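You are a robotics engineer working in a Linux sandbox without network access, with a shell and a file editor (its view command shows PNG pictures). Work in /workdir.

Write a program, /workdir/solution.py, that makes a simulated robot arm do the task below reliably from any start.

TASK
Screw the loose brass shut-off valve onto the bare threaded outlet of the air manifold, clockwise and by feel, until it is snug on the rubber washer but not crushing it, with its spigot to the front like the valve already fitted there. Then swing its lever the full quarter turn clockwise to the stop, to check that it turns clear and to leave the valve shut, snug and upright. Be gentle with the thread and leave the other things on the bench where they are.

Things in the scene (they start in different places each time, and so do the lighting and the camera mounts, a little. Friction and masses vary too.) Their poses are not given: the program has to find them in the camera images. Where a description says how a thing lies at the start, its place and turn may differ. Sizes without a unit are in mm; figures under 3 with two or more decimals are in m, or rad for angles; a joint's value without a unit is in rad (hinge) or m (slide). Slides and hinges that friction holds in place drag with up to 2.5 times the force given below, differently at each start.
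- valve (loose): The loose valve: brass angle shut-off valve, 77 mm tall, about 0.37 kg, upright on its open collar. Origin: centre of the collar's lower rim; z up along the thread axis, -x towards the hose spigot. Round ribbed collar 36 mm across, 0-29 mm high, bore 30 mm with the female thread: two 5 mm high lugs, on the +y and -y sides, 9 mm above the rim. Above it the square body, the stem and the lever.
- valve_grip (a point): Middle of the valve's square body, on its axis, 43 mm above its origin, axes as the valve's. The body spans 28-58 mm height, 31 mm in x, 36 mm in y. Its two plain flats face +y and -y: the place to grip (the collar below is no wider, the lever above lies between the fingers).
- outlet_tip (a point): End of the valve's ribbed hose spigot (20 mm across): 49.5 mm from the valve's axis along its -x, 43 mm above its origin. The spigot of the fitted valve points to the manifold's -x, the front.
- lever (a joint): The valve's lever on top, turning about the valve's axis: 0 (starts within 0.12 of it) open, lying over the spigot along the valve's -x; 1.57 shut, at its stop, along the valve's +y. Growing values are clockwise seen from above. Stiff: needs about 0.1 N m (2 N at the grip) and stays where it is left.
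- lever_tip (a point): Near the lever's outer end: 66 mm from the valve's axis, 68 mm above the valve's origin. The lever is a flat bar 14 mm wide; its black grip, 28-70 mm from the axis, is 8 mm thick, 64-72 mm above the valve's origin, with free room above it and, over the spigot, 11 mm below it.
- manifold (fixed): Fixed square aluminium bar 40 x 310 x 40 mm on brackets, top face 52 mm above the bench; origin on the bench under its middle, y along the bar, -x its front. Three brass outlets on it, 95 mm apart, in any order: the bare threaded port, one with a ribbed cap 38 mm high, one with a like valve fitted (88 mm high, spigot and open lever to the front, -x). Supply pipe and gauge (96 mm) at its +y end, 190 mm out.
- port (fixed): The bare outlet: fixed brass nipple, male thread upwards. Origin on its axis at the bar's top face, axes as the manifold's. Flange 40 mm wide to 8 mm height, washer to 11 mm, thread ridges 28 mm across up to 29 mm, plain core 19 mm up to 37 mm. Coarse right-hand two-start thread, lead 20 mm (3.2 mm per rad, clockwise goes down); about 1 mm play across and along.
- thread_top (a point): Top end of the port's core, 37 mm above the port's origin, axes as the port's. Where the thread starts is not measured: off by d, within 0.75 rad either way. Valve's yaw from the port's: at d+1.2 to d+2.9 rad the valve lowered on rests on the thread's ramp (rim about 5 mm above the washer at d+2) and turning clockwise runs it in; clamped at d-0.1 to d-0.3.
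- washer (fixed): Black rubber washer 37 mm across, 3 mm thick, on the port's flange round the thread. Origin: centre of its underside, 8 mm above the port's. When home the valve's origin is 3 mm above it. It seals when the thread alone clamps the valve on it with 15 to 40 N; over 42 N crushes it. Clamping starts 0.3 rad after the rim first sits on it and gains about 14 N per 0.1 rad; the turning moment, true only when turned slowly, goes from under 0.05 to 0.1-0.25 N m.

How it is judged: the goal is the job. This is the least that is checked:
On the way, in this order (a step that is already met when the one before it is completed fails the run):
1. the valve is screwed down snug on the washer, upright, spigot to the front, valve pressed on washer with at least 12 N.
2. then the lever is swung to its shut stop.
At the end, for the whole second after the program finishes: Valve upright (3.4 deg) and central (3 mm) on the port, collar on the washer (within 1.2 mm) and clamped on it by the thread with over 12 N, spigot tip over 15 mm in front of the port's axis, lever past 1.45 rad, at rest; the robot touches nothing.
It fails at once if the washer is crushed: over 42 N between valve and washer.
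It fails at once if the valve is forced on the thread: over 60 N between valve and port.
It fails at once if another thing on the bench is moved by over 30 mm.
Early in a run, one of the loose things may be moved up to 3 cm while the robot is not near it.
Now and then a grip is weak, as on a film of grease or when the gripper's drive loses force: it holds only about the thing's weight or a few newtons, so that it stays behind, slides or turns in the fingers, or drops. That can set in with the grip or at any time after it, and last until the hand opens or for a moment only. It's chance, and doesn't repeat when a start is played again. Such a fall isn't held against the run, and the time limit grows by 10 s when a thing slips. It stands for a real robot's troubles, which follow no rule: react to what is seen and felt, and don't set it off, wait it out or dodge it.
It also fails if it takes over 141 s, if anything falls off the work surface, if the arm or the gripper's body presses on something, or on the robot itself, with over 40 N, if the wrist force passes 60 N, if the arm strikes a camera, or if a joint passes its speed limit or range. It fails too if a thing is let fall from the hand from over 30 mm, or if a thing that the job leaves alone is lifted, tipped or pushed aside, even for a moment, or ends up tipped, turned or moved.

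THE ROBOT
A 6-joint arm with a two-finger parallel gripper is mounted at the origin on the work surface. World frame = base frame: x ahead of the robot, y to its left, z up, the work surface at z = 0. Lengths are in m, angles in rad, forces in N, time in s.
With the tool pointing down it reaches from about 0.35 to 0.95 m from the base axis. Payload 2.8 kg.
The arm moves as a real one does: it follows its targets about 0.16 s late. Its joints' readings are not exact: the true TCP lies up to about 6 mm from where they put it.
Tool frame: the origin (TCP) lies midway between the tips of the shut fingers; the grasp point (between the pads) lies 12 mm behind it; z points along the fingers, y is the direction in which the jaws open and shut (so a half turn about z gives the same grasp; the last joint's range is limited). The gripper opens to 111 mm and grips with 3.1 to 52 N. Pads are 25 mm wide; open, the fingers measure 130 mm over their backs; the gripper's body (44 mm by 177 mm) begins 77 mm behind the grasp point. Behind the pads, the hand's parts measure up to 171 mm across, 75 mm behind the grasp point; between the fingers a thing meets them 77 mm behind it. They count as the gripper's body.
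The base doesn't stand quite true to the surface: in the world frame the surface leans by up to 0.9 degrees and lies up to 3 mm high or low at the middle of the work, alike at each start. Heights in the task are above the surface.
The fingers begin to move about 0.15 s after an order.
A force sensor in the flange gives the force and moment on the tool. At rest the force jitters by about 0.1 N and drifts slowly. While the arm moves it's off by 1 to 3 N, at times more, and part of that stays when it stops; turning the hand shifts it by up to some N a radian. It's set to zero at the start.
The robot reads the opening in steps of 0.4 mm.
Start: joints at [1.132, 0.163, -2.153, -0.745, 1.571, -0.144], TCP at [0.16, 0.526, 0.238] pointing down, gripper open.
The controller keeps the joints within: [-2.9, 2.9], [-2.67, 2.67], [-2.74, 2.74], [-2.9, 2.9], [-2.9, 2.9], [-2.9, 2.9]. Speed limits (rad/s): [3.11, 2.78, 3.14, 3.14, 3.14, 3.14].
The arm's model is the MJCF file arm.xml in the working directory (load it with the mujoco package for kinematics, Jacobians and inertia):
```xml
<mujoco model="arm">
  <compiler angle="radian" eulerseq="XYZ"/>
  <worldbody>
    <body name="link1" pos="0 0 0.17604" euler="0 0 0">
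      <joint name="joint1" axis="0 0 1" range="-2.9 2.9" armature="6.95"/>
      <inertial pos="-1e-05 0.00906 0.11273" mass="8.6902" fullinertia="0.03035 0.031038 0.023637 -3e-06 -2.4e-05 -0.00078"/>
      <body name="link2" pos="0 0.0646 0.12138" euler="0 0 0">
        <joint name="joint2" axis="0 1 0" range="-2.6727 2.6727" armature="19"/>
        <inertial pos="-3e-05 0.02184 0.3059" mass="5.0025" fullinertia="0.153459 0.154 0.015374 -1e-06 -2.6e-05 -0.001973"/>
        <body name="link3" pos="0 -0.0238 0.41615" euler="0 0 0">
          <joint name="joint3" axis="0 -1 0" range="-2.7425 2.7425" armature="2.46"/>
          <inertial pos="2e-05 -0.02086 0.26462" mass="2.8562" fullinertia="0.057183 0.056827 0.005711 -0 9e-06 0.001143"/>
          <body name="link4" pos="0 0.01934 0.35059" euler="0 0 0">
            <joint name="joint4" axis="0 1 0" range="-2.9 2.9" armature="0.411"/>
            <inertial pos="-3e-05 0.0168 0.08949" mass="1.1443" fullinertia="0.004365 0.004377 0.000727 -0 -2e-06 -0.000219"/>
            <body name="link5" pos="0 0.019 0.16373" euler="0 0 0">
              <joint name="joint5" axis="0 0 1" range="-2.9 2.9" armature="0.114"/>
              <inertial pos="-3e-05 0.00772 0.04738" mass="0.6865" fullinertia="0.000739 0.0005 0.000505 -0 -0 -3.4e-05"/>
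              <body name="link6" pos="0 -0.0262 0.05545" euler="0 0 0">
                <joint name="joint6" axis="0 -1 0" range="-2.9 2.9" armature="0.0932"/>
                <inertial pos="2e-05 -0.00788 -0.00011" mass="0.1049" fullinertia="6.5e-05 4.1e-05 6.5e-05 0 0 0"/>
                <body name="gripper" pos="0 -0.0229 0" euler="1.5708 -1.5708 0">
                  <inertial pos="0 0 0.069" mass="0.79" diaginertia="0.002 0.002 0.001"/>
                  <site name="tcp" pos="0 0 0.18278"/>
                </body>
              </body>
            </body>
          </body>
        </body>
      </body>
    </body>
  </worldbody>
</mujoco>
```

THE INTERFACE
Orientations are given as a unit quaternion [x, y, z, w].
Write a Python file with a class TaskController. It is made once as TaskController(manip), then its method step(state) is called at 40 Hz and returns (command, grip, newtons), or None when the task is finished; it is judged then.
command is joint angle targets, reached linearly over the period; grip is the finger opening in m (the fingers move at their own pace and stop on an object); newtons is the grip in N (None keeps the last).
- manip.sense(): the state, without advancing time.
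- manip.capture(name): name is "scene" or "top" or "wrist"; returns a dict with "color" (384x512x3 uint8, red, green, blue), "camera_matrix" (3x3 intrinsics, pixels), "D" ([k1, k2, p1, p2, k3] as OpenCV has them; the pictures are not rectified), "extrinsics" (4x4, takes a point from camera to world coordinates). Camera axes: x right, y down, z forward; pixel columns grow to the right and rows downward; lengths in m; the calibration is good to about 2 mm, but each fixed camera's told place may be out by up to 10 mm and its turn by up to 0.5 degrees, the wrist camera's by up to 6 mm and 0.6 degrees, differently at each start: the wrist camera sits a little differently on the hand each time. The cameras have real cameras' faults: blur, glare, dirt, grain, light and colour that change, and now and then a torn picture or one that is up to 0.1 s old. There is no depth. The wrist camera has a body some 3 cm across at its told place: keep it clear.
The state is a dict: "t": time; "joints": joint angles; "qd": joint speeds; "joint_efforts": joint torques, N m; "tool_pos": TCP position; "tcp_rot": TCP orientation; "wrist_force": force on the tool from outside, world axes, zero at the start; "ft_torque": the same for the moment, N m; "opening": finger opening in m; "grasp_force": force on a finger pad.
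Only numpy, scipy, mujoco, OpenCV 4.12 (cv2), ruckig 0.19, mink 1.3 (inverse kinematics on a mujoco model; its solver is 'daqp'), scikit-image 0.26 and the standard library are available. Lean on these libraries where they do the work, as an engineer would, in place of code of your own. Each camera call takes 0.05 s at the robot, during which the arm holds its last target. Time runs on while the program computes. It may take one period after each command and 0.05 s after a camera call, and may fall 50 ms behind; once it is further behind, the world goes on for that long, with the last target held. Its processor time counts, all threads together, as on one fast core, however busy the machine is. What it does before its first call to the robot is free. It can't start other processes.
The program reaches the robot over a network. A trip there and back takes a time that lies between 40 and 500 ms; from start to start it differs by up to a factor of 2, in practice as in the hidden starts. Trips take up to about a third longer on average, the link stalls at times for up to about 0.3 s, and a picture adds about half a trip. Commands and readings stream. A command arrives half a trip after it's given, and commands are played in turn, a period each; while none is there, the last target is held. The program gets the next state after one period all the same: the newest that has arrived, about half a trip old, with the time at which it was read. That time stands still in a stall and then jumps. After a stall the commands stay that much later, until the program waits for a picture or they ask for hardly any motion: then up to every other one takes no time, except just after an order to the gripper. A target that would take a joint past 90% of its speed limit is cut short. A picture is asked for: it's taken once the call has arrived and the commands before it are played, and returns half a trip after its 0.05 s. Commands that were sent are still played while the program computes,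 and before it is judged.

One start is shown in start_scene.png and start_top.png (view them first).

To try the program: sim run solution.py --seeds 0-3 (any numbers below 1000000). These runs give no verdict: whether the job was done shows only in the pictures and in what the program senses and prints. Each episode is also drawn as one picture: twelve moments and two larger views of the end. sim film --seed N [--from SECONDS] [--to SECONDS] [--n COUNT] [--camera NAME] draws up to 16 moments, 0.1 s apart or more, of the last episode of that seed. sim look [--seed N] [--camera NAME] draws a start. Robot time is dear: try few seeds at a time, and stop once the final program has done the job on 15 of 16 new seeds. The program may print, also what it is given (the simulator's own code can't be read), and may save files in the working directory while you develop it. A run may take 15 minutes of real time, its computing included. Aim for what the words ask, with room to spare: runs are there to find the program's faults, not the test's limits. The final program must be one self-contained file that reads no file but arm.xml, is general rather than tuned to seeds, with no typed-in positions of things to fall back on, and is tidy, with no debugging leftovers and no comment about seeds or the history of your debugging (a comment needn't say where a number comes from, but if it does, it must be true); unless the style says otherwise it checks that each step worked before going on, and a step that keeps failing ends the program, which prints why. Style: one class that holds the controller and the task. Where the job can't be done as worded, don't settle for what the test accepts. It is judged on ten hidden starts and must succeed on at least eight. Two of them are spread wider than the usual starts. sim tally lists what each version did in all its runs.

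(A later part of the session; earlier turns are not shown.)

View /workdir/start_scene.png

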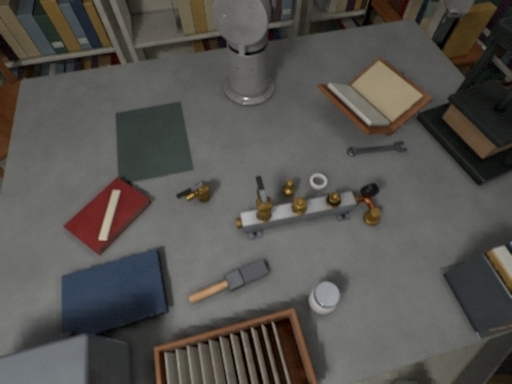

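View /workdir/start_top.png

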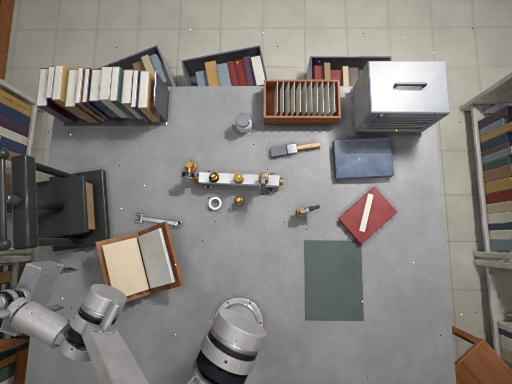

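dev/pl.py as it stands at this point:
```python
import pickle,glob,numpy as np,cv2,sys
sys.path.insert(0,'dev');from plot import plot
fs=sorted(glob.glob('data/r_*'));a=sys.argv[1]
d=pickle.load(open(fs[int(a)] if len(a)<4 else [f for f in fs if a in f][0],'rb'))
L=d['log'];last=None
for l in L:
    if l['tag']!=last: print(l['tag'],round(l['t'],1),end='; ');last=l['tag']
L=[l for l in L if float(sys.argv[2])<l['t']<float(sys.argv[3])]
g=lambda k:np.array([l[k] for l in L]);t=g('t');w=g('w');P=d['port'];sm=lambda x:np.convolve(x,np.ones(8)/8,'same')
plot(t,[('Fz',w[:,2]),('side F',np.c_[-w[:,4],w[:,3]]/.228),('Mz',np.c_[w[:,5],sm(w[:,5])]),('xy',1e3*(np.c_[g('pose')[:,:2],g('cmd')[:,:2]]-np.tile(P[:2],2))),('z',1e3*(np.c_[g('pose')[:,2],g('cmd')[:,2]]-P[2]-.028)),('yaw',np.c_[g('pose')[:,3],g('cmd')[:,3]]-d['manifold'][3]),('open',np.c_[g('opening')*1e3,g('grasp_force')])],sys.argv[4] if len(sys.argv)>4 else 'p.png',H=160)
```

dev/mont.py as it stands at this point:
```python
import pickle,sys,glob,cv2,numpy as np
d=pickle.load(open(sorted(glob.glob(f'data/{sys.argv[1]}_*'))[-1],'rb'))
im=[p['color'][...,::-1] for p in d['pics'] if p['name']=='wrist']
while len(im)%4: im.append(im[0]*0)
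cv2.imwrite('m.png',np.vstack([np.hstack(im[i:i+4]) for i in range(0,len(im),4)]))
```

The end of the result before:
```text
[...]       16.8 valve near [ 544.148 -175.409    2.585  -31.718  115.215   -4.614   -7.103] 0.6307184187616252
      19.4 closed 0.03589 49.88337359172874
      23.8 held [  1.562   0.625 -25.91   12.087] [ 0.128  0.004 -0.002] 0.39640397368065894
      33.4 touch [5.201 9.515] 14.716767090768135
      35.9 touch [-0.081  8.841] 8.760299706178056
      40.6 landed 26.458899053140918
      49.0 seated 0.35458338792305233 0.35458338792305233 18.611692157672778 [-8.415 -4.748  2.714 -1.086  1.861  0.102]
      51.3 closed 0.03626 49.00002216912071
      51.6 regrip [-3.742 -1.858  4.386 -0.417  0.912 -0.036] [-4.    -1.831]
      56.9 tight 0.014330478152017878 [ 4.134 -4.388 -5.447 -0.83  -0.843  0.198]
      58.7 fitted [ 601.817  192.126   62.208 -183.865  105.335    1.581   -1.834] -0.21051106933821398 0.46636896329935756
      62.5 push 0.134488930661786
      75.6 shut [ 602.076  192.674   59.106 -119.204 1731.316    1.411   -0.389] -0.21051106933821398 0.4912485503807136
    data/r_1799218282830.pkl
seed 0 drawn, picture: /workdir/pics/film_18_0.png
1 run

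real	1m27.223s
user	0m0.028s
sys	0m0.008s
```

```bash
cd /workdir; python dev/pl.py -1 24 58; python dev/pl.py -1 61 75 p2.png
```

View /workdir/p.png

View /workdir/p2.png

View /workdir/pics/film_18_0.png

```text
 0.0; _locate_port 1.7; _locate_port/_look 3.7; _locate_port 4.2; _locate_port/_look 6.0; _locate_port 6.4; _locate_port/_look 8.4; _locate_port 8.8; _locate_port/_look 10.8; _locate_valve 11.3; _locate_valve/_look 14.2; _locate_valve 14.6; _locate_valve/_look 16.4; _pick 16.8; _pick/_close 18.3; _carry 19.4; _carry/_look 23.3; _centre/_tare 23.8; _centre 25.3; _land/_tare 36.6; _land 37.5; _run_in 40.6; _tighten 49.0; _tighten/_tare 49.5; _tighten/_close 50.5; _tighten 51.3; _swing_lever 56.9; _swing_lever/_look 58.2; _swing_lever 58.7; _swing_lever/_tare 61.6; _swing_lever 62.5; _swing_lever/_look 75.2;  75.6;  0.0; _locate_port 1.7; _locate_port/_look 3.7; _locate_port 4.2; _locate_port/_look 6.0; _locate_port 6.4; _locate_port/_look 8.4; _locate_port 8.8; _locate_port/_look 10.8; _locate_valve 11.3; _locate_valve/_look 14.2; _locate_valve 14.6; _locate_valve/_look 16.4; _pick 16.8; _pick/_close 18.3; _carry 19.4; _carry/_look 23.3; _centre/_tare 23.8; _centre 25.3; _land/_tare 36.6; _land 37.5; _run_in 40.6; _tighten 49.0; _tighten/_tare 49.5; _tighten/_close 50.5; _tighten 51.3; _swing_lever 56.9; _swing_lever/_look 58.2; _swing_lever 58.7; _swing_lever/_tare 61.6; _swing_lever 62.5; _swing_lever/_look 75.2;  75.6;
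```

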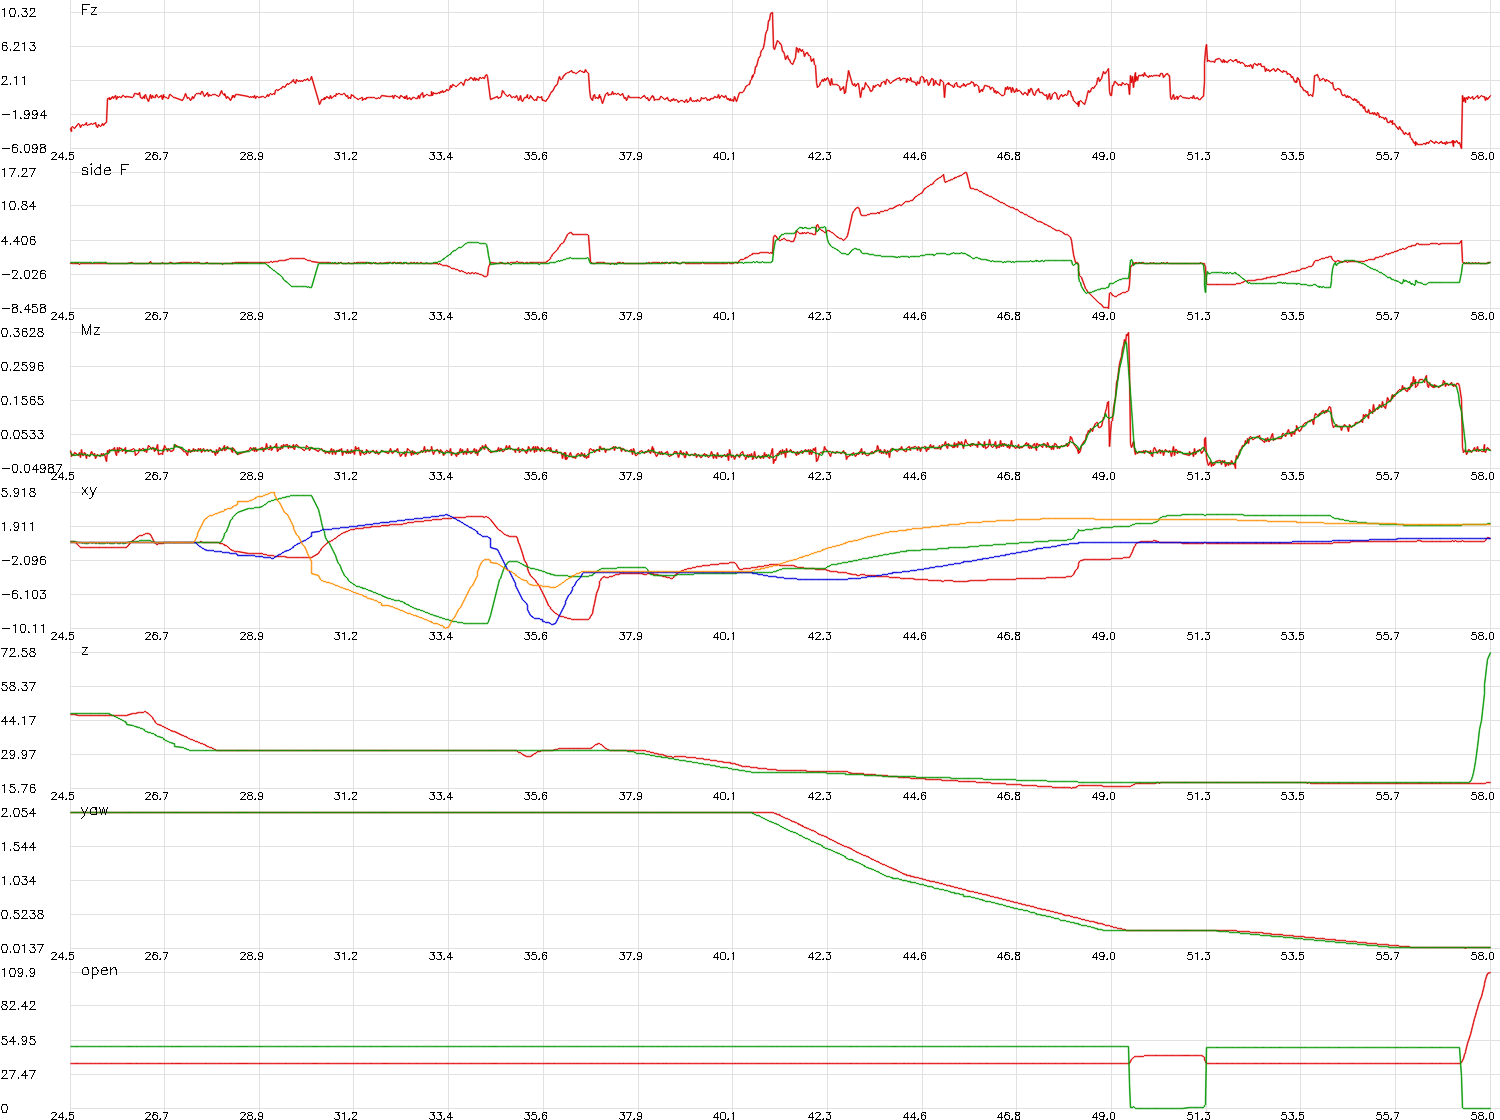

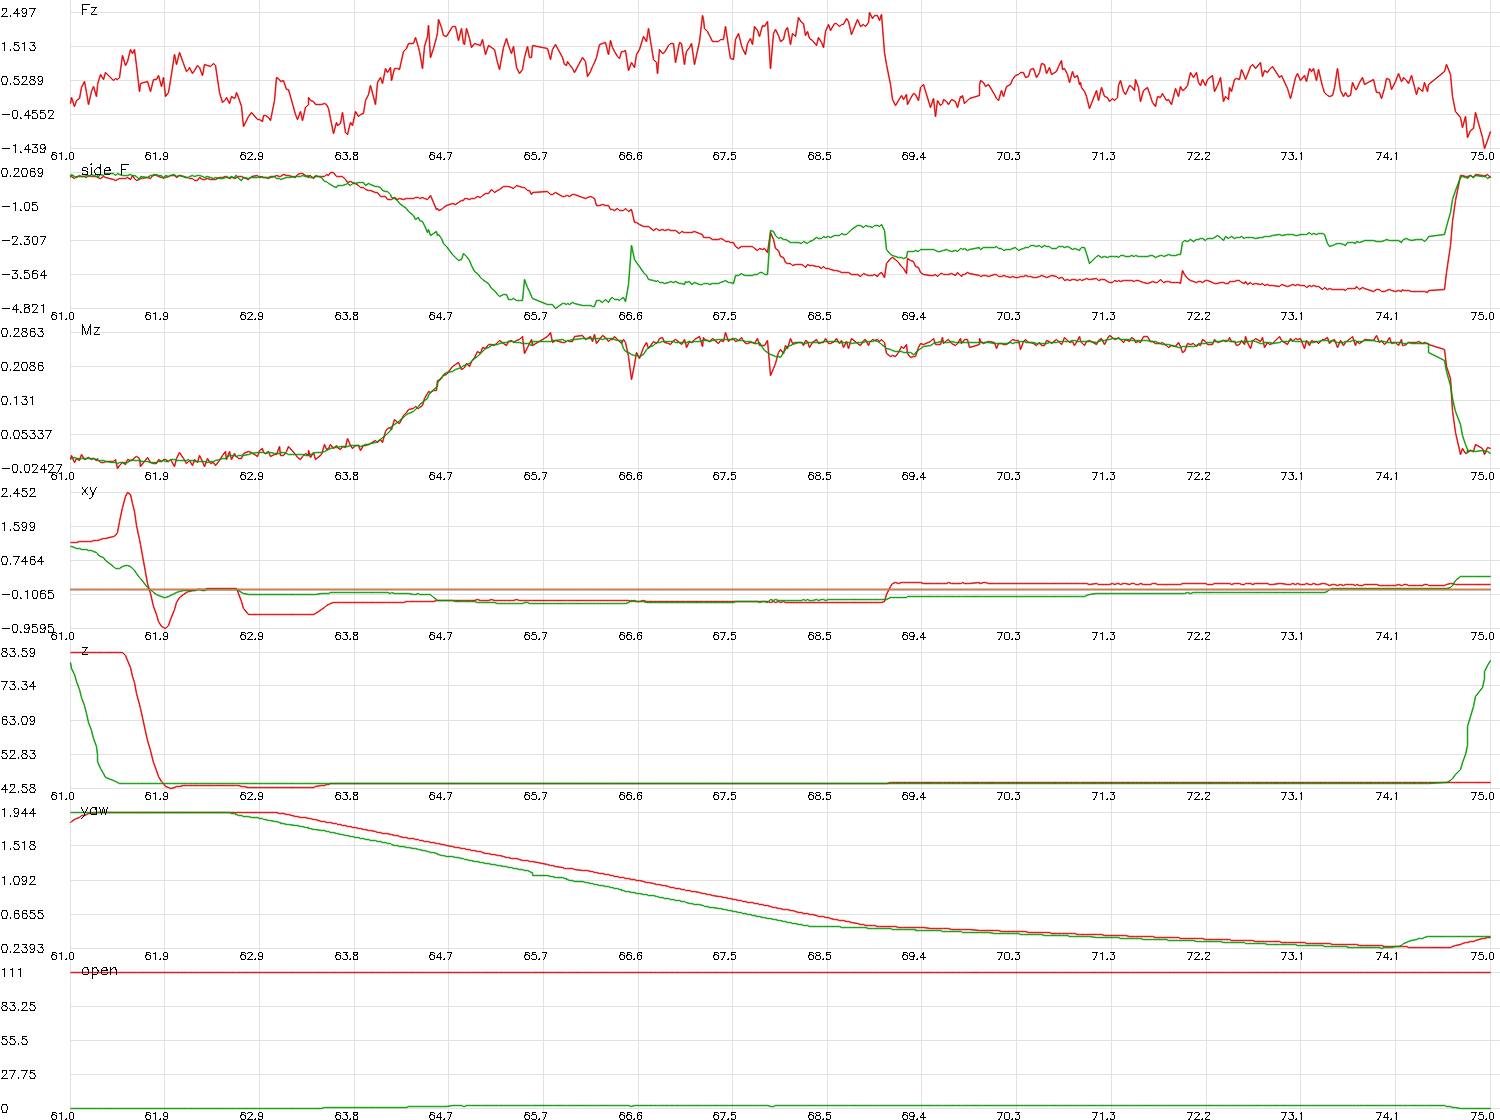

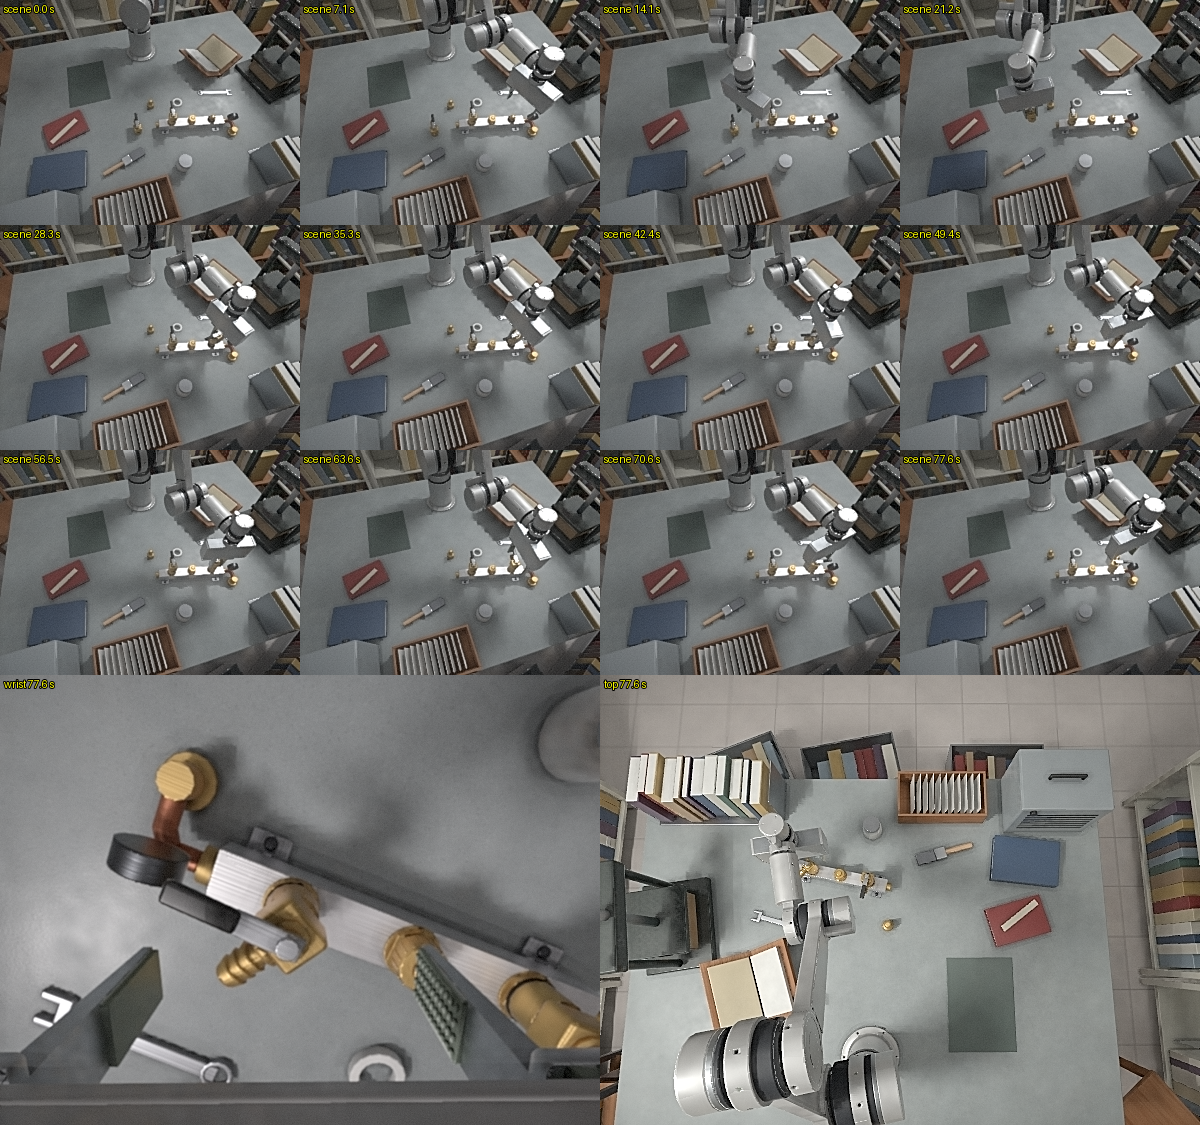

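```bash
cd /workdir; python dev/mont.py r; sim film --seed 0 --from 40 --to 66 --n 16 --camera wrist
```

View /workdir/m.png

View /workdir/pics/part_2_0.png

```text
picture: /workdir/pics/part_2_0.png
```

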